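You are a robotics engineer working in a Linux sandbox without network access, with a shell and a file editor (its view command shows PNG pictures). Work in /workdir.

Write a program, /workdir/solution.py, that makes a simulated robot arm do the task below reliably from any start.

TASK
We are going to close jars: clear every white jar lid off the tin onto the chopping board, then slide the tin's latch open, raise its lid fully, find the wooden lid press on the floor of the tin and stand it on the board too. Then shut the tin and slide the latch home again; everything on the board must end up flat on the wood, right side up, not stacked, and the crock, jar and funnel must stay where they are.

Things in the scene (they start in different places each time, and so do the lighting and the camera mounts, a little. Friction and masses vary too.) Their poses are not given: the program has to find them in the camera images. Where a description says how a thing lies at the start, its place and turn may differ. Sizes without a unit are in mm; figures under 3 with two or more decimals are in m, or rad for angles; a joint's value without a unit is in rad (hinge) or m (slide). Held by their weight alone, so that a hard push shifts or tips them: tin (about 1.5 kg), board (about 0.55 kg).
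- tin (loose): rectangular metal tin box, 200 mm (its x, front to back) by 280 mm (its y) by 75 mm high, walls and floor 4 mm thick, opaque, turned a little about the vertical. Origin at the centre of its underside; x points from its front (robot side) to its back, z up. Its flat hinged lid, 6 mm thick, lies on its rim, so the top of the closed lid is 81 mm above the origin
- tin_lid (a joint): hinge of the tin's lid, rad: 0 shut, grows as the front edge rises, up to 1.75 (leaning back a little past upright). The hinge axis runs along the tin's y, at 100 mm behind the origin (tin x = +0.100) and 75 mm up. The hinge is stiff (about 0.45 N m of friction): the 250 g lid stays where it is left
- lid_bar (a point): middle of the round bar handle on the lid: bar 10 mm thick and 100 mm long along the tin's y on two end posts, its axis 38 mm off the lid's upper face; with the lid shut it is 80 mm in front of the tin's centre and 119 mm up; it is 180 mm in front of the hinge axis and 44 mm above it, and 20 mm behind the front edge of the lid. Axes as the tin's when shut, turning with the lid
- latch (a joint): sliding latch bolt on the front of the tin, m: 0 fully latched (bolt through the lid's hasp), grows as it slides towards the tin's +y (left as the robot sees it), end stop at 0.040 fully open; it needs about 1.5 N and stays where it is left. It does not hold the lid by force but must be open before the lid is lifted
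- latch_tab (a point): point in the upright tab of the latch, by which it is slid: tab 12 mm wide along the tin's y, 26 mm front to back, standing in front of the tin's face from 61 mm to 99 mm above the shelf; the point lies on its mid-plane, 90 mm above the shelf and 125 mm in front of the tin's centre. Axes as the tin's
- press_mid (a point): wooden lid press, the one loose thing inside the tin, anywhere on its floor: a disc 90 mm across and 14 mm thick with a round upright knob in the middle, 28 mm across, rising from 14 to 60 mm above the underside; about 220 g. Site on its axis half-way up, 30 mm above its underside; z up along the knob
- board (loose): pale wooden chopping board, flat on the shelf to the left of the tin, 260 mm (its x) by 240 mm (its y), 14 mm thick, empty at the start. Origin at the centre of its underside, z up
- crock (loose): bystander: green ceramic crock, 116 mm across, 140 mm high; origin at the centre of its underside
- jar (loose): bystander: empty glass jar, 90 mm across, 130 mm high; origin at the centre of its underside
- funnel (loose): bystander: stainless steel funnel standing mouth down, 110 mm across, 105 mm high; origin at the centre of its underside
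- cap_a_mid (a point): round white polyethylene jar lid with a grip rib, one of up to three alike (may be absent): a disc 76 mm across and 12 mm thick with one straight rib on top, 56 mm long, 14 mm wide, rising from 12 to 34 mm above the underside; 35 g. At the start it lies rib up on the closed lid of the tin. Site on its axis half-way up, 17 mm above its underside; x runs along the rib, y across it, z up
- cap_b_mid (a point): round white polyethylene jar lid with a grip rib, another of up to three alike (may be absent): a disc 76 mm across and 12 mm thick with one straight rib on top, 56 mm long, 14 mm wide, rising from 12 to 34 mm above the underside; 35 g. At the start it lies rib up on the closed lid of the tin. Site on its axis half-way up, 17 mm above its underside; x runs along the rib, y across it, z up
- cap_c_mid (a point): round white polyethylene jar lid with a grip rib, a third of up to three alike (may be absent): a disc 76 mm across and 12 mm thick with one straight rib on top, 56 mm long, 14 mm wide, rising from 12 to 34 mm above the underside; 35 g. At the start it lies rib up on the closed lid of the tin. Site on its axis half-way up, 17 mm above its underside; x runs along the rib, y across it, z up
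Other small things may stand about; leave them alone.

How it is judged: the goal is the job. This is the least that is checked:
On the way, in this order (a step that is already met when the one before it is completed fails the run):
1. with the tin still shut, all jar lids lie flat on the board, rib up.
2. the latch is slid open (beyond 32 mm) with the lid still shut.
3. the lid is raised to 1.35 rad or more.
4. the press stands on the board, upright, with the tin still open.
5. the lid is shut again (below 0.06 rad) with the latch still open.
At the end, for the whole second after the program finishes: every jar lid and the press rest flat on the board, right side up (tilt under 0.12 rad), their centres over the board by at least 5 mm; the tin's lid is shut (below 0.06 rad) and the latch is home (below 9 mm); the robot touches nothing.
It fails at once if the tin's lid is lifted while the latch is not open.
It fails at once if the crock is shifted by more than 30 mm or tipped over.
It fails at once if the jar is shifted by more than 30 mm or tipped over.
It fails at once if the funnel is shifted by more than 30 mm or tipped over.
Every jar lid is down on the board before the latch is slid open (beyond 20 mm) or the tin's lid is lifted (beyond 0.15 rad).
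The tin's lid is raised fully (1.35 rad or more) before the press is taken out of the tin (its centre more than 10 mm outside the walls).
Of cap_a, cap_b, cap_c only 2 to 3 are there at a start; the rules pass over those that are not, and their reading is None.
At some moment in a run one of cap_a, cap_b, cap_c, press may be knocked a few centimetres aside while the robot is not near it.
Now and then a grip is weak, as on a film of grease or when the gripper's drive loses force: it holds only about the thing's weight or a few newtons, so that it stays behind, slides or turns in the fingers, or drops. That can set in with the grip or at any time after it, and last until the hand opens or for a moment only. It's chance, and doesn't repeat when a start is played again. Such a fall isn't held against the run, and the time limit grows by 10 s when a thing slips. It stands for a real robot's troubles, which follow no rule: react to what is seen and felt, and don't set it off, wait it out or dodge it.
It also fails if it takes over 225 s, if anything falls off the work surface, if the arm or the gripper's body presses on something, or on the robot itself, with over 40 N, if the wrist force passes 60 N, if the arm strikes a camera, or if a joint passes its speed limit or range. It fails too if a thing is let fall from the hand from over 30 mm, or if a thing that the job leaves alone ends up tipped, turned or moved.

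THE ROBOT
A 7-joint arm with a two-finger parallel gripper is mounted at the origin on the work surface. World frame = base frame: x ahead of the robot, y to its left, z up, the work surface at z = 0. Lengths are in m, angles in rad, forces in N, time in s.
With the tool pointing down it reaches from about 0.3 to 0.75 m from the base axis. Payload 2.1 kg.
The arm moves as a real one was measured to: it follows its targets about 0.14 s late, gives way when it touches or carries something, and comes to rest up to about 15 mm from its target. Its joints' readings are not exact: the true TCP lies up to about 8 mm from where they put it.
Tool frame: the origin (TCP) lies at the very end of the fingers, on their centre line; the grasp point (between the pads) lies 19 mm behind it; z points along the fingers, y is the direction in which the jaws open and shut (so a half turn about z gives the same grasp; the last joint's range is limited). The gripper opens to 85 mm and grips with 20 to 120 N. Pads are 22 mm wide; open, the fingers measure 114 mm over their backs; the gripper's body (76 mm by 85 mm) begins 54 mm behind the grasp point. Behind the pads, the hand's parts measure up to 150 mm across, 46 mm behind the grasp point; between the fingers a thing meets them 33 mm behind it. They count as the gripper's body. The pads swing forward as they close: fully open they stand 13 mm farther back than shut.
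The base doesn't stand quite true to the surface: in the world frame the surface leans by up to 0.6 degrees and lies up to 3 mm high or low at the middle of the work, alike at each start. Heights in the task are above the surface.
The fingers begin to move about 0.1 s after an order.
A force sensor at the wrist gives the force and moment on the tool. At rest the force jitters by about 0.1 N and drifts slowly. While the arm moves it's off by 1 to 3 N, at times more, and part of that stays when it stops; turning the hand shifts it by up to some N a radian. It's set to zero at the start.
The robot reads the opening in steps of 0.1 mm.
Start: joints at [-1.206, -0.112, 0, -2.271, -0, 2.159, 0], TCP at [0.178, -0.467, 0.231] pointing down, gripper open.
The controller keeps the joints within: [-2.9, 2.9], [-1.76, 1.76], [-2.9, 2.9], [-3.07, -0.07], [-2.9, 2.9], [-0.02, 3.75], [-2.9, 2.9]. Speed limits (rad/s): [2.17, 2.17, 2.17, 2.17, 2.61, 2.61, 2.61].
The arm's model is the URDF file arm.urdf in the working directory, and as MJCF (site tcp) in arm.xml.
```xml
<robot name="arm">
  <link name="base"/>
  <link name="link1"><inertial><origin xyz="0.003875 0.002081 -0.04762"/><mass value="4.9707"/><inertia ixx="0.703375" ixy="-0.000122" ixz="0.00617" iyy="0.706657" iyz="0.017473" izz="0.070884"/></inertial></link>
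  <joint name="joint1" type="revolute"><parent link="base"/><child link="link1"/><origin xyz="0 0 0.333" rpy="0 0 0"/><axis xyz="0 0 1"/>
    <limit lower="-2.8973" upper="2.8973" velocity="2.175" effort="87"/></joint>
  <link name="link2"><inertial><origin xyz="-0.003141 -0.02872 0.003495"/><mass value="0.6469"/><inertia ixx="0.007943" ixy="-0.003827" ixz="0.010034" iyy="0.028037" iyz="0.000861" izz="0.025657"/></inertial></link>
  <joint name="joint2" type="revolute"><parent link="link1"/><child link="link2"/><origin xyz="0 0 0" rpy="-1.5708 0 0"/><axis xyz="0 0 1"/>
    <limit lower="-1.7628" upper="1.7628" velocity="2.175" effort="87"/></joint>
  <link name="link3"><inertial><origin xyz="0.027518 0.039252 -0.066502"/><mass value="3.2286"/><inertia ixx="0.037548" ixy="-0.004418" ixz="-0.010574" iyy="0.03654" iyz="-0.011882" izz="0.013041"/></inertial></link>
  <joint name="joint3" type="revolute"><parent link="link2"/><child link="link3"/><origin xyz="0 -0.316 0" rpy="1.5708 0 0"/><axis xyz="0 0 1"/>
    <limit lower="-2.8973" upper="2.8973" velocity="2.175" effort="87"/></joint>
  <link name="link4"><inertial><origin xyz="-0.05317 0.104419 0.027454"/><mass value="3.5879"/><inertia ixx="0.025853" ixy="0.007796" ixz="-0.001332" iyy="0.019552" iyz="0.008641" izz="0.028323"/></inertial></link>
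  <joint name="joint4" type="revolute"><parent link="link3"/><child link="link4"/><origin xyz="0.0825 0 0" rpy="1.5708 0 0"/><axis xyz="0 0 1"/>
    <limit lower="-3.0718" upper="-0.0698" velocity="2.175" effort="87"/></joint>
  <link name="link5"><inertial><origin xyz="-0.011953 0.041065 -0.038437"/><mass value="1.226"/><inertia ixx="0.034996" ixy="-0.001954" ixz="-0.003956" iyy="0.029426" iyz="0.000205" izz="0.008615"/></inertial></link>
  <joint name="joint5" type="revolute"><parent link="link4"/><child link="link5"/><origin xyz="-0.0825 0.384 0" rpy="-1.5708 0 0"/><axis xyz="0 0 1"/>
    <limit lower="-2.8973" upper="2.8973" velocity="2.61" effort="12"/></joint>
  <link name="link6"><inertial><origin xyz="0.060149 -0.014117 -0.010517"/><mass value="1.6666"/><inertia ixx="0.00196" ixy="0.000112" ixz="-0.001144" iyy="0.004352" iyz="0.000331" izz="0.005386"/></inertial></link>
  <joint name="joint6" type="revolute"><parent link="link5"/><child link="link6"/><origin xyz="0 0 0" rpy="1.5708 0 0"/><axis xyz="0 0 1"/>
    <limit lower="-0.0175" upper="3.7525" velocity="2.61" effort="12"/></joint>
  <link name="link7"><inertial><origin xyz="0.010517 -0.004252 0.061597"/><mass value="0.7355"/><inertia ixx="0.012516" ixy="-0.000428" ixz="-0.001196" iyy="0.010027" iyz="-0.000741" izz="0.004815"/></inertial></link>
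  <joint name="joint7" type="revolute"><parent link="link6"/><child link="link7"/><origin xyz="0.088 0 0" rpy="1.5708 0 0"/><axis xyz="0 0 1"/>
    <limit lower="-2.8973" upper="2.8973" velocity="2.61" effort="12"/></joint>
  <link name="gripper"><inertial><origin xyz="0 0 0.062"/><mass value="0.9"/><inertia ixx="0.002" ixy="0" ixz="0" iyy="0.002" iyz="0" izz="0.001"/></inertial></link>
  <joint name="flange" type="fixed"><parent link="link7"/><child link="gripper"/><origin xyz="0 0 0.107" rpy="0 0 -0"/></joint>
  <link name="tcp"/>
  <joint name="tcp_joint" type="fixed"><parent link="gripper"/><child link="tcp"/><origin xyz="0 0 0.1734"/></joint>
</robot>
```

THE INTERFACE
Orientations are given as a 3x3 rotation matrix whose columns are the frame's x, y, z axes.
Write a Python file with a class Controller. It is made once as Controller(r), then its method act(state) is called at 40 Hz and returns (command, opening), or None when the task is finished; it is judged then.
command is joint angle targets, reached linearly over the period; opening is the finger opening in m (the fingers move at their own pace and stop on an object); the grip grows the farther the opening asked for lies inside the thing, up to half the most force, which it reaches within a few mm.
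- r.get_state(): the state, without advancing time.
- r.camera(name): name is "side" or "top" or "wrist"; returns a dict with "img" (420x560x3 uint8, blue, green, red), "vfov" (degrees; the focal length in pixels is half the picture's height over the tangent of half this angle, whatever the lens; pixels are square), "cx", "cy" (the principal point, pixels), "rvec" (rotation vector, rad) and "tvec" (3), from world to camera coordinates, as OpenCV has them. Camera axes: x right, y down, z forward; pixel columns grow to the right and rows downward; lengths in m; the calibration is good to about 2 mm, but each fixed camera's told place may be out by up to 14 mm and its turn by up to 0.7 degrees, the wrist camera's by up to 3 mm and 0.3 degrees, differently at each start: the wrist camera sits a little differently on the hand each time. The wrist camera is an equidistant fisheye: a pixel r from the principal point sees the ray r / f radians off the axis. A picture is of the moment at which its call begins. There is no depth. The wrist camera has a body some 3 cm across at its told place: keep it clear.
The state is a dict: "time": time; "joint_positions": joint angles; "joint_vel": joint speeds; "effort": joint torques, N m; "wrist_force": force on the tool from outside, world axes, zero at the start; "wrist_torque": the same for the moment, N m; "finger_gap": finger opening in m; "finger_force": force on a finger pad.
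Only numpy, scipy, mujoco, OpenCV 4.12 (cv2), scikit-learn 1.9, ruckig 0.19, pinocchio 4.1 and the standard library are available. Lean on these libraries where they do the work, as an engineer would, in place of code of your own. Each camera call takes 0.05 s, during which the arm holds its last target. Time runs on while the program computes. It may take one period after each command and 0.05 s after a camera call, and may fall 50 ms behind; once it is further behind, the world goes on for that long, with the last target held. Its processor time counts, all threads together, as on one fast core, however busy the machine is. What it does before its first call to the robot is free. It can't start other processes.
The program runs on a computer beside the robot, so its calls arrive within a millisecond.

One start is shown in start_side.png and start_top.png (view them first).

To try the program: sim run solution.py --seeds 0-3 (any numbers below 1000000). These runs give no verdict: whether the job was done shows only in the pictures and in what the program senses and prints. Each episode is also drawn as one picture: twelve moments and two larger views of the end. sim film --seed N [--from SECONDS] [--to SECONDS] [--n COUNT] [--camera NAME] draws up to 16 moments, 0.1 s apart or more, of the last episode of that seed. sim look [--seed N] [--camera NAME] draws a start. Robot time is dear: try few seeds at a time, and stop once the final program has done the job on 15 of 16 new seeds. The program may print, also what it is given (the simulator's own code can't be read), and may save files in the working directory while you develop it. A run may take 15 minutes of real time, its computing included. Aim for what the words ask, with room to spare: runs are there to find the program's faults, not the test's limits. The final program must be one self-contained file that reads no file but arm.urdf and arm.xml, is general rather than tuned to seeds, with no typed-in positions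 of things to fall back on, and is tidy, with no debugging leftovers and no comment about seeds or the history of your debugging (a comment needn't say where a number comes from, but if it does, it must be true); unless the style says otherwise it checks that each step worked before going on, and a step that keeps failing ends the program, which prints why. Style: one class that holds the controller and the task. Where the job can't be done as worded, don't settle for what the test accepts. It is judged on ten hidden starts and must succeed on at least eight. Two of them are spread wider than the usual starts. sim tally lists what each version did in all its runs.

```bash
cd /workdir; ls -la; cat arm.xml; sim --help; nproc; python3 -V
```

View /workdir/start_side.png

View /workdir/start_top.png

```text
total 576
drwxr-xr-x  3 agent agent   4096 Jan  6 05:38 .
drwxr-xr-x 23 root  root    4096 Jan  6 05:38 ..
-rw-r--r--  1 agent agent   3563 Jan  1  1970 arm.urdf
-rw-r--r--  1 agent agent   2529 Jan  1  1970 arm.xml
drwxr-xr-x  2 agent agent   4096 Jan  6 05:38 pics
-rw-r--r--  1 agent agent 282892 Jan  1  1970 start_side.png
-rw-r--r--  1 agent agent 279537 Jan  1  1970 start_top.png
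<mujoco model="arm">
  <compiler angle="radian" eulerseq="XYZ"/>
  <worldbody>
    <body name="link1" pos="0 0 0.333" euler="0 0 0">
      <joint name="joint1" axis="0 0 1" range="-2.8973 2.8973" armature="0.22"/>
      <inertial pos="0.003875 0.002081 -0.04762" mass="4.9707" fullinertia="0.703375 0.706657 0.070884 -0.000122 0.00617 0.017473"/>
      <body name="link2" pos="0 0 0" euler="-1.5708 0 0">
        <joint name="joint2" axis="0 0 1" range="-1.7628 1.7628" armature="0.194"/>
        <inertial pos="-0.003141 -0.02872 0.003495" mass="0.6469" fullinertia="0.007943 0.028037 0.025657 -0.003827 0.010034 0.000861"/>
        <body name="link3" pos="0 -0.316 0" euler="1.5708 0 0">
          <joint name="joint3" axis="0 0 1" range="-2.8973 2.8973" armature="0.172"/>
          <inertial pos="0.027518 0.039252 -0.066502" mass="3.2286" fullinertia="0.037548 0.03654 0.013041 -0.004418 -0.010574 -0.011882"/>
          <body name="link4" pos="0.0825 0 0" euler="1.5708 0 0">
            <joint name="joint4" axis="0 0 1" range="-3.0718 -0.0698" armature="0.162"/>
            <inertial pos="-0.05317 0.104419 0.027454" mass="3.5879" fullinertia="0.025853 0.019552 0.028323 0.007796 -0.001332 0.008641"/>
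            <body name="link5" pos="-0.0825 0.384 0" euler="-1.5708 0 0">
              <joint name="joint5" axis="0 0 1" range="-2.8973 2.8973" armature="0.018"/>
              <inertial pos="-0.011953 0.041065 -0.038437" mass="1.226" fullinertia="0.034996 0.029426 0.008615 -0.001954 -0.003956 0.000205"/>
              <body name="link6" pos="0 0 0" euler="1.5708 0 0">
                <joint name="joint6" axis="0 0 1" range="-0.0175 3.7525" armature="0.047"/>
                <inertial pos="0.060149 -0.014117 -0.010517" mass="1.6666" fullinertia="0.00196 0.004352 0.005386 0.000112 -0.001144 0.000331"/>
                <body name="link7" pos="0.088 0 0" euler="1.5708 0 0">
                  <joint name="joint7" axis="0 0 1" range="-2.8973 2.8973" armature="0.038"/>
                  <inertial pos="0.010517 -0.004252 0.061597" mass="0.7355" fullinertia="0.012516 0.010027 0.004815 -0.000428 -0.001196 -0.000741"/>
                  <body name="gripper" pos="0 0 0.107" euler="0 0 -0">
                    <inertial pos="0 0 0.062" mass="0.9" diaginertia="0.002 0.002 0.001"/>
                    <site name="tcp" pos="0 0 0.1734"/>
                  </body>
                </body>
              </body>
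            </body>
          </body>
        </body>
      </body>
    </body>
  </worldbody>
</mujoco>usage: sim [-h] {run,look,film,tally} ...

positional arguments:
  {run,look,film,tally}

options:
  -h, --help            show this help message and exit
4
Python 3.13.15
```

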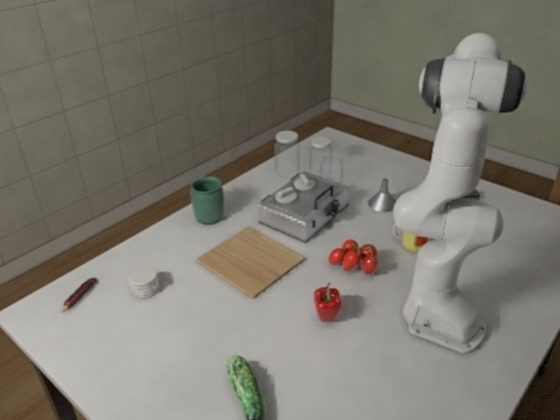

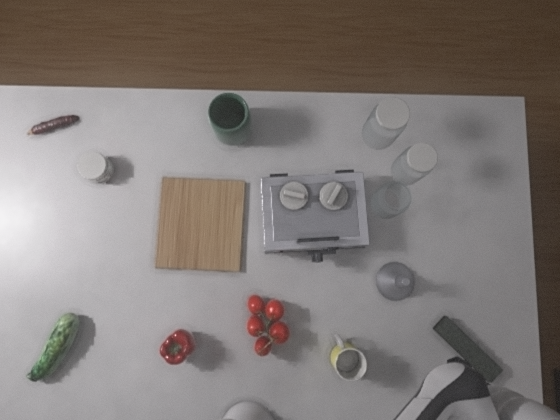

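```bash
cd /workdir; for c in run look film tally; do sim $c --help; done; for s in 0 1 2 3 4 5; do sim look --seed $s; done; ls pics
```

```text
usage: sim run [-h] [--seeds SEEDS] [--film] program

positional arguments:
  program

options:
  -h, --help     show this help message and exit
  --seeds SEEDS
  --film
usage: sim look [-h] [--seed SEED] [--camera CAMERA]

options:
  -h, --help       show this help message and exit
  --seed SEED
  --camera CAMERA
usage: sim film [-h] [--seed SEED] [--from START] [--to STOP] [--n N]
                [--camera CAMERA]

options:
  -h, --help       show this help message and exit
  --seed SEED
  --from START
  --to STOP
  --n N
  --camera CAMERA
usage: sim tally [-h] [program]

positional arguments:
  program

options:
  -h, --help  show this help message and exit
picture: /workdir/pics/look_1.png
picture: /workdir/pics/look_2.png
picture: /workdir/pics/look_3.png
picture: /workdir/pics/look_4.png
picture: /workdir/pics/look_5.png
picture: /workdir/pics/look_6.png
look_1.png
look_2.png
look_3.png
look_4.png
look_5.png
look_6.png
```

```bash
cd /workdir; python3 -c "
import cv2,numpy as np
ims=[cv2.imread(f'pics/look_{i}.png') for i in range(1,7)]
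print([i.shape for i in ims])
cv2.imwrite('m.png',np.vstack([np.hstack(ims[i:i+2]) for i in (0,2,4)]))
"
```

View /workdir/m.png

```text
[(420, 560, 3), (420, 560, 3), (420, 560, 3), (420, 560, 3), (420, 560, 3), (420, 560, 3)]
```

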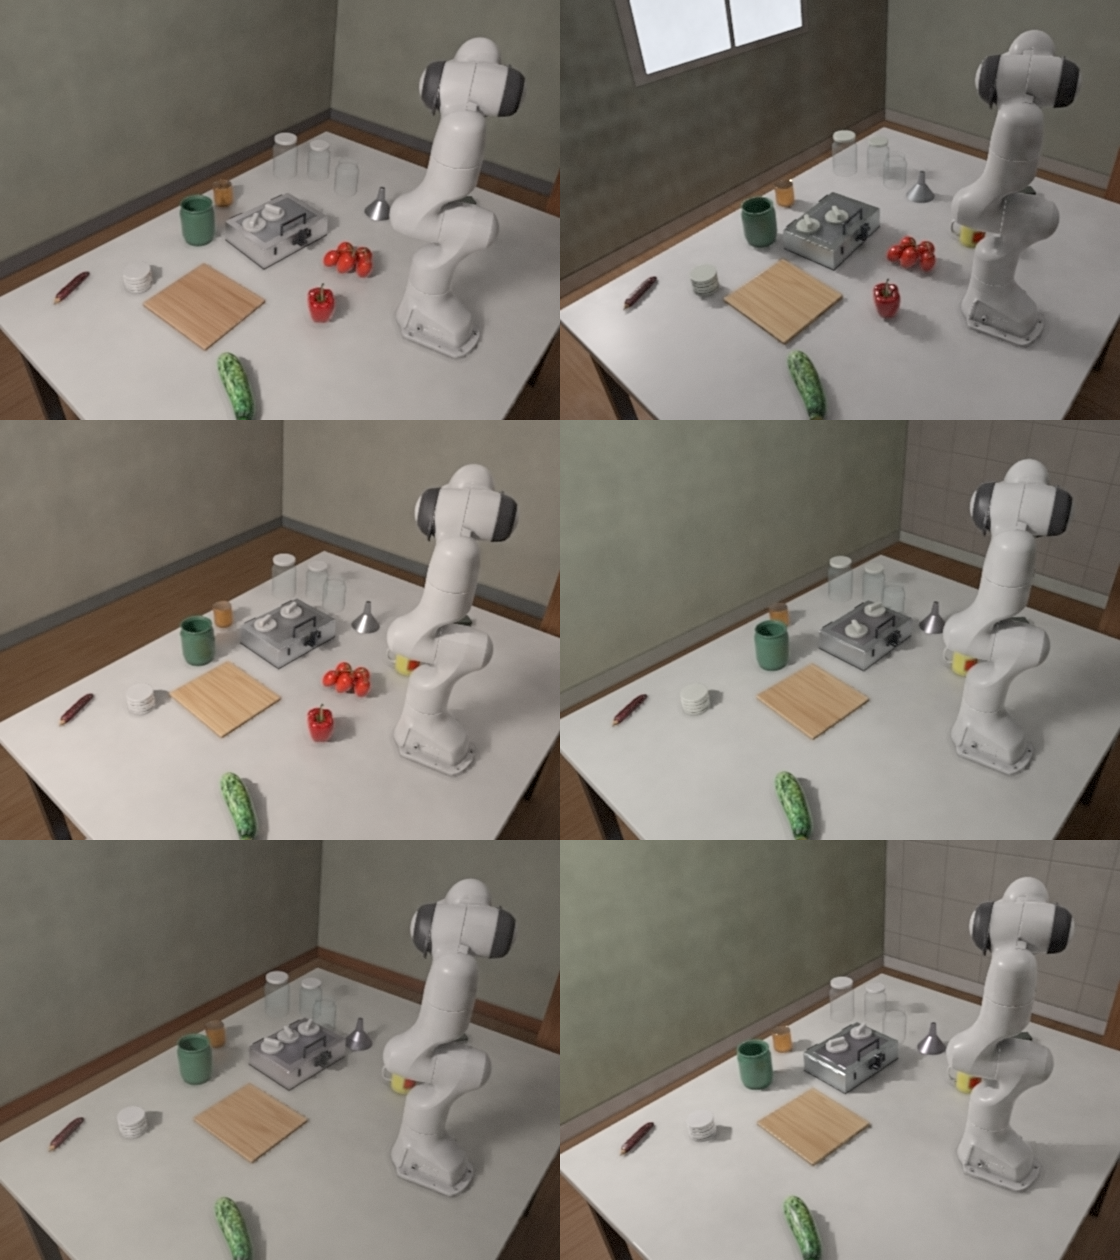

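```bash
cd /workdir; rm pics/*; for s in 0 1 2 3 4 5 6 7 8 9 10 11; do sim look --seed $s --camera top; done;  sim look --seed 0 --camera wrist; ls pics
```

```text
picture: /workdir/pics/look_7.png
picture: /workdir/pics/look_8.png
picture: /workdir/pics/look_9.png
picture: /workdir/pics/look_10.png
picture: /workdir/pics/look_11.png
picture: /workdir/pics/look_12.png
picture: /workdir/pics/look_13.png
picture: /workdir/pics/look_14.png
picture: /workdir/pics/look_15.png
picture: /workdir/pics/look_16.png
picture: /workdir/pics/look_17.png
picture: /workdir/pics/look_18.png
picture: /workdir/pics/look_19.png
look_10.png
look_11.png
look_12.png
look_13.png
look_14.png
look_15.png
look_16.png
look_17.png
look_18.png
look_19.png
look_7.png
look_8.png
look_9.png
```

```bash
cd /workdir; python3 -c "
import cv2,numpy as np
ims=[cv2.imread(f'pics/look_{i}.png') for i in range(7,19)]
cv2.imwrite('m.png',np.vstack([np.hstack(ims[i:i+3]) for i in (0,3,6,9)]))
"
```

View /workdir/m.png

View /workdir/pics/look_19.png

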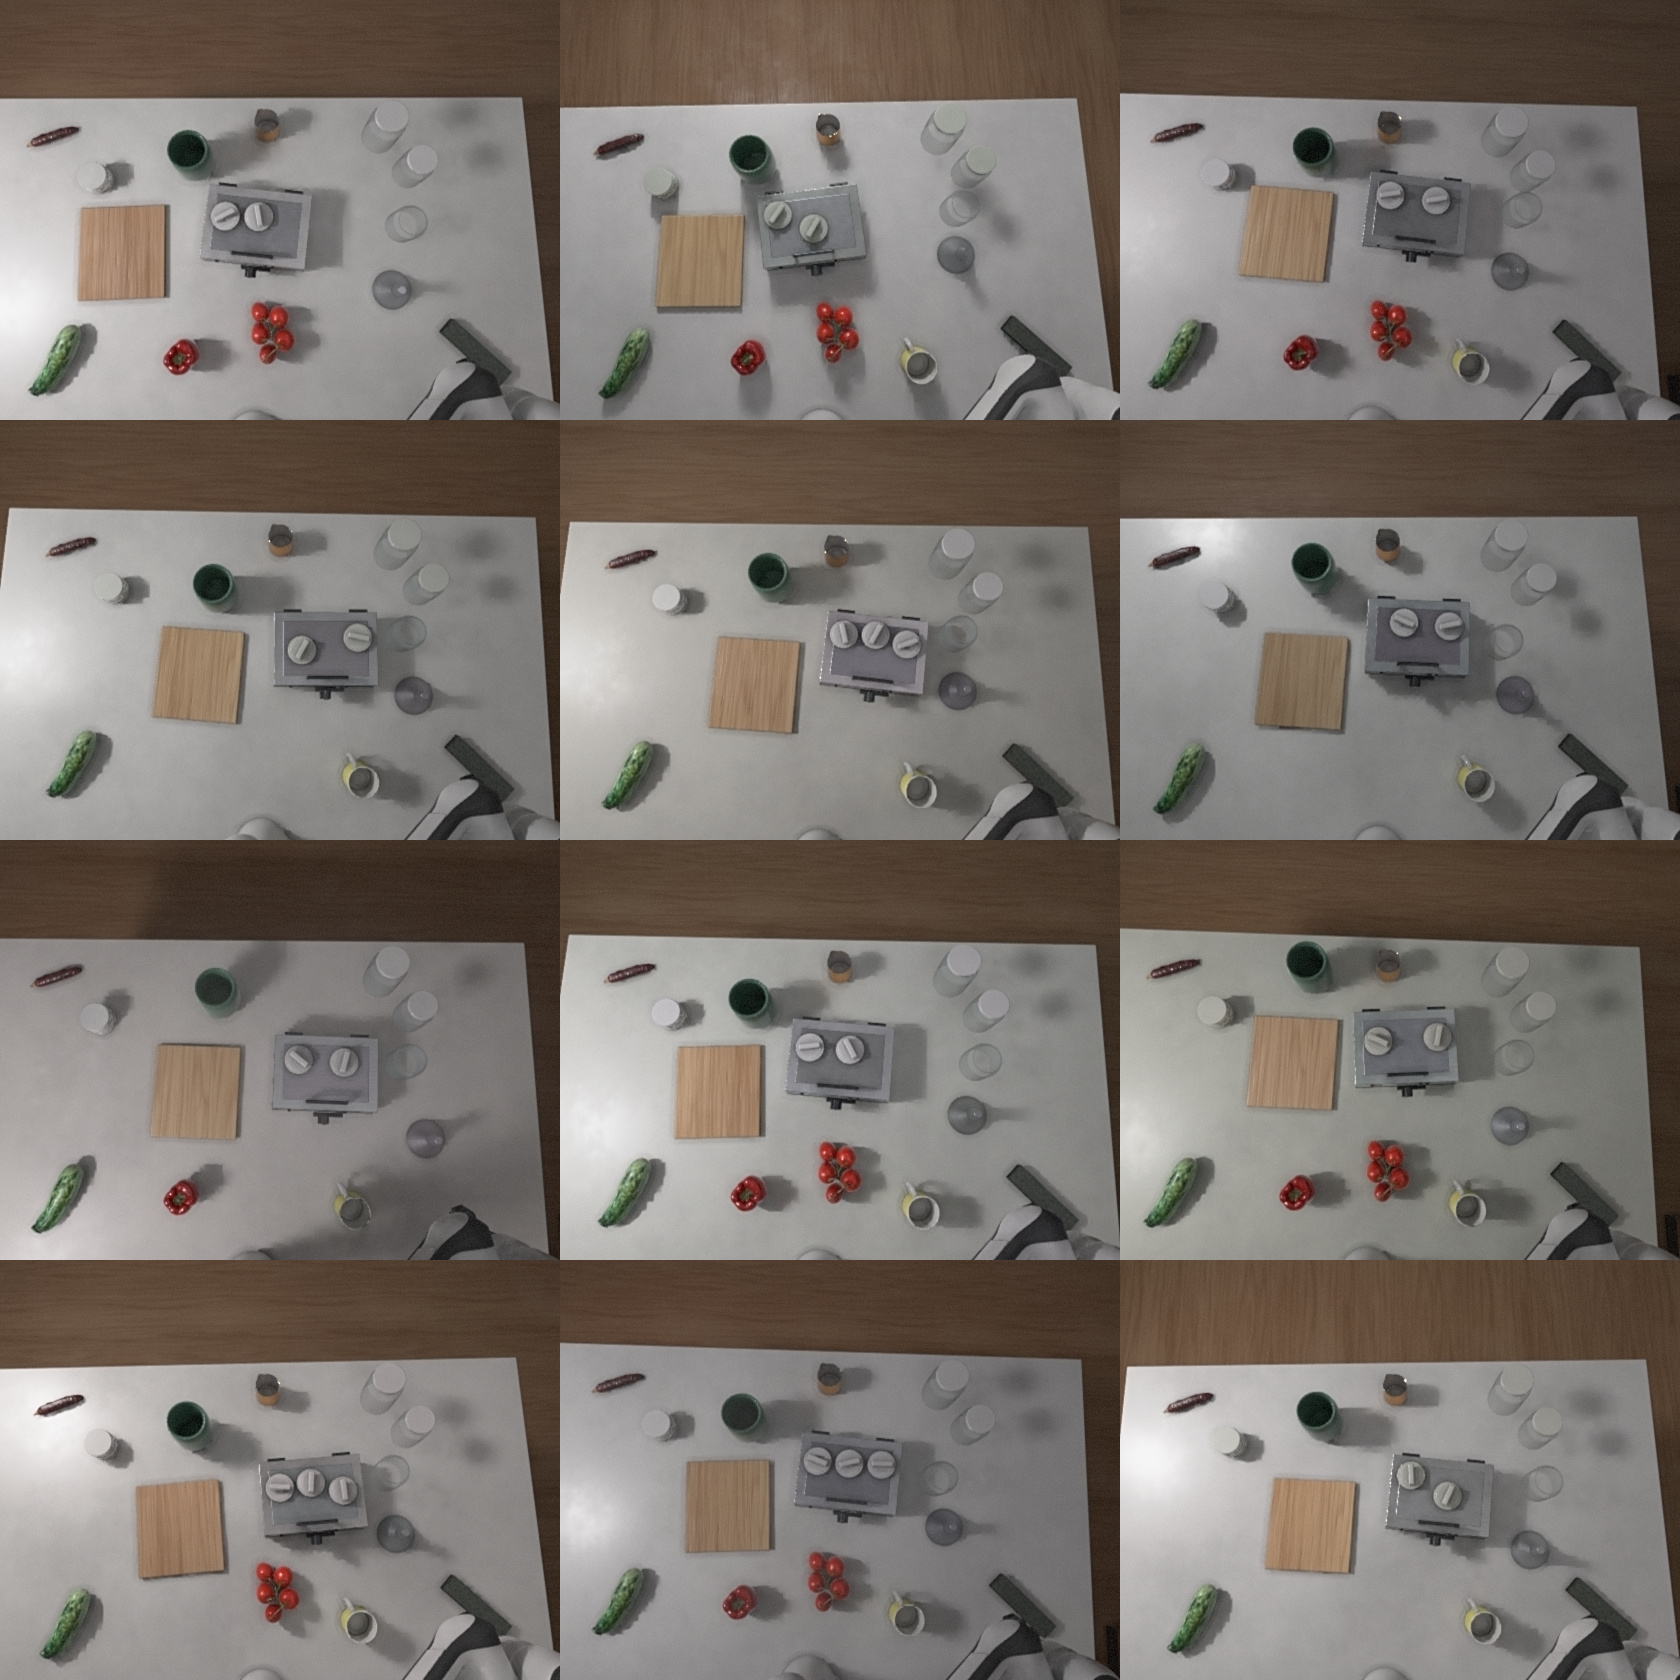

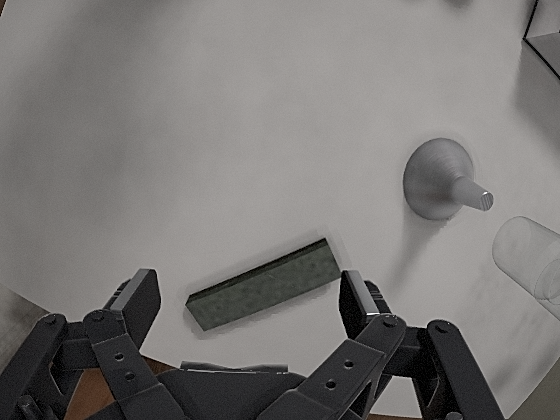

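```bash
cd /workdir; mkdir -p dev data; cat > dev/p0.py <<'E'
import numpy as np, mujoco, cv2
np.set_printoptions(precision=4,suppress=True)
class Controller:
    def __init__(s,r):
        s.r=r
        m=mujoco.MjModel.from_xml_path('arm.xml');d=mujoco.MjData(m)
        st=r.get_state();print(st)
        d.qpos[:]=st['joint_positions'];mujoco.mj_kinematics(m,d)
        p=d.site_xpos[0];R=d.site_xmat[0].reshape(3,3);print(p,R)
        for n in ('side','top','wrist'):
            c=r.camera(n);Rc=cv2.Rodrigues(np.array(c['rvec']))[0];pc=-Rc.T@np.array(c['tvec'])
            print(n,{k:v for k,v in c.items() if k!='img'},pc,Rc.T)
        print(R.T@(pc-p),R.T@Rc.T)
    def act(s,st): return None
E
sim run dev/p0.py --seeds 0-1
```

```text
seed 0: ran (1.45 s)
  peaks (forces smoothed over 0.04 s; joint_speed as a share of its limit): {'wrist_N': 0.07, 'joint_speed': 0.0}
  printed:
    {'time': 0.0, 'joint_positions': array([-1.206 , -0.1122,  0.0001, -2.2709, -0.    ,  2.159 ,  0.    ]), 'joint_vel': array([-0.0036, -0.0019, -0.0032, -0.0005,  0.0019,  0.0055,  0.0003]), 'effort': array([ -0.1987, -26.0101,  -0.3142,  22.389 ,   0.5751,   2.4406,
            -0.0221]), 'wrist_force': array([0., 0., 0.]), 'wrist_torque': array([-0.004 , -0.0026, -0.006 ]), 'finger_force': 0.0, 'finger_gap': 0.085386}
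    [ 0.1784 -0.4671  0.2315] [[ 0.3568 -0.9342  0.0001]
     [-0.9342 -0.3568 -0.0003]
     [ 0.0003  0.     -1.    ]]
    side {'vfov': 44.02089538683911, 'cx': 279.8133463672595, 'cy': 203.45065921565302, 'rvec': array([ 0.905 , -2.3402,  1.2629]), 'tvec': array([0.3952, 0.3045, 1.4523])} [-0.3961  1.0464  1.0517] [[-0.7433 -0.3753  0.5537]
     [-0.6689  0.4049 -0.6234]
     [ 0.0098 -0.8338 -0.552 ]]
    top {'vfov': 51.81161747299813, 'cx': 277.3814306317456, 'cy': 214.20440739209678, 'rvec': array([ 2.118 , -2.146 ,  0.1819]), 'tvec': array([-0.0546,  0.5995,  1.138 ])} [ 0.3968 -0.0617  1.2232] [[-0.013  -0.9854  0.1699]
     [-0.9999  0.0131 -0.0006]
     [-0.0016 -0.1699 -0.9855]]
    wrist {'vfov': 65.70646984690485, 'cx': 271.7674724873272, 'cy': 209.26586888594082, 'rvec': array([-2.7932, -0.5161, -0.0786]), 'tvec': array([-0.0109, -0.5152,  0.2304])} [ 0.1612 -0.3904  0.3745] [[ 0.934   0.3409  0.1068]
     [ 0.3572 -0.8908 -0.2807]
     [-0.0005  0.3004 -0.9538]]
    [-0.0777 -0.0113 -0.143 ] [[-0.0005  0.9539  0.3001]
     [-1.     -0.0006  0.0004]
     [ 0.0005 -0.3001  0.9539]]
seed 1: ran (1.45 s)
  peaks (forces smoothed over 0.04 s; joint_speed as a share of its limit): {'wrist_N': 0.07, 'joint_speed': 0.0}
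  printed:
    {'time': 0.0, 'joint_positions': array([-1.206 , -0.1121,  0.    , -2.2709,  0.    ,  2.1591, -0.    ]), 'joint_vel': array([-0.0031, -0.0005,  0.0037,  0.0026,  0.0024,  0.0028,  0.0014]), 'effort': array([ -0.198 , -26.0049,  -0.3118,  22.3951,   0.5796,   2.4426,
            -0.0222]), 'wrist_force': array([0., 0., 0.]), 'wrist_torque': array([ 0.006 , -0.0136,  0.004 ]), 'finger_force': 0.0, 'finger_gap': 0.085386}
    [ 0.1784 -0.4671  0.2315] [[ 0.3568 -0.9342  0.0001]
     [-0.9342 -0.3568 -0.0003]
     [ 0.0003 -0.     -1.    ]]
    side {'vfov': 44.02089538683911, 'cx': 279.8133463672595, 'cy': 203.45065921565302, 'rvec': array([ 0.8481, -2.3505,  1.251 ]), 'tvec': array([0.4084, 0.2955, 1.4714])} [-0.3965  1.0598  1.0671] [[-0.7617 -0.343   0.5497]
     [-0.6476  0.4324 -0.6274]
     [-0.0225 -0.8339 -0.5515]]
    top {'vfov': 51.81161747299813, 'cx': 277.3814306317456, 'cy': 214.20440739209678, 'rvec': array([ 2.1004, -2.1443,  0.1803]), 'tvec': array([-0.0257,  0.5856,  1.152 ])} [ 0.3693 -0.0482  1.2377] [[-0.0195 -0.9836  0.1791]
     [-0.9997  0.0214  0.0086]
     [-0.0123 -0.1788 -0.9838]]
    wrist {'vfov': 65.70646984690485, 'cx': 271.7674724873272, 'cy': 209.26586888594082, 'rvec': array([-2.7932, -0.5161, -0.0786]), 'tvec': array([-0.0109, -0.5152,  0.2304])} [ 0.1612 -0.3904  0.3745] [[ 0.934   0.3409  0.1068]
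     [ 0.3572 -0.8908 -0.2807]
     [-0.0005  0.3004 -0.9538]]
    [-0.0777 -0.0113 -0.143 ] [[-0.0005  0.9539  0.3001]
     [-1.     -0.0006  0.0004]
     [ 0.0006 -0.3001  0.9539]]
2 run
```

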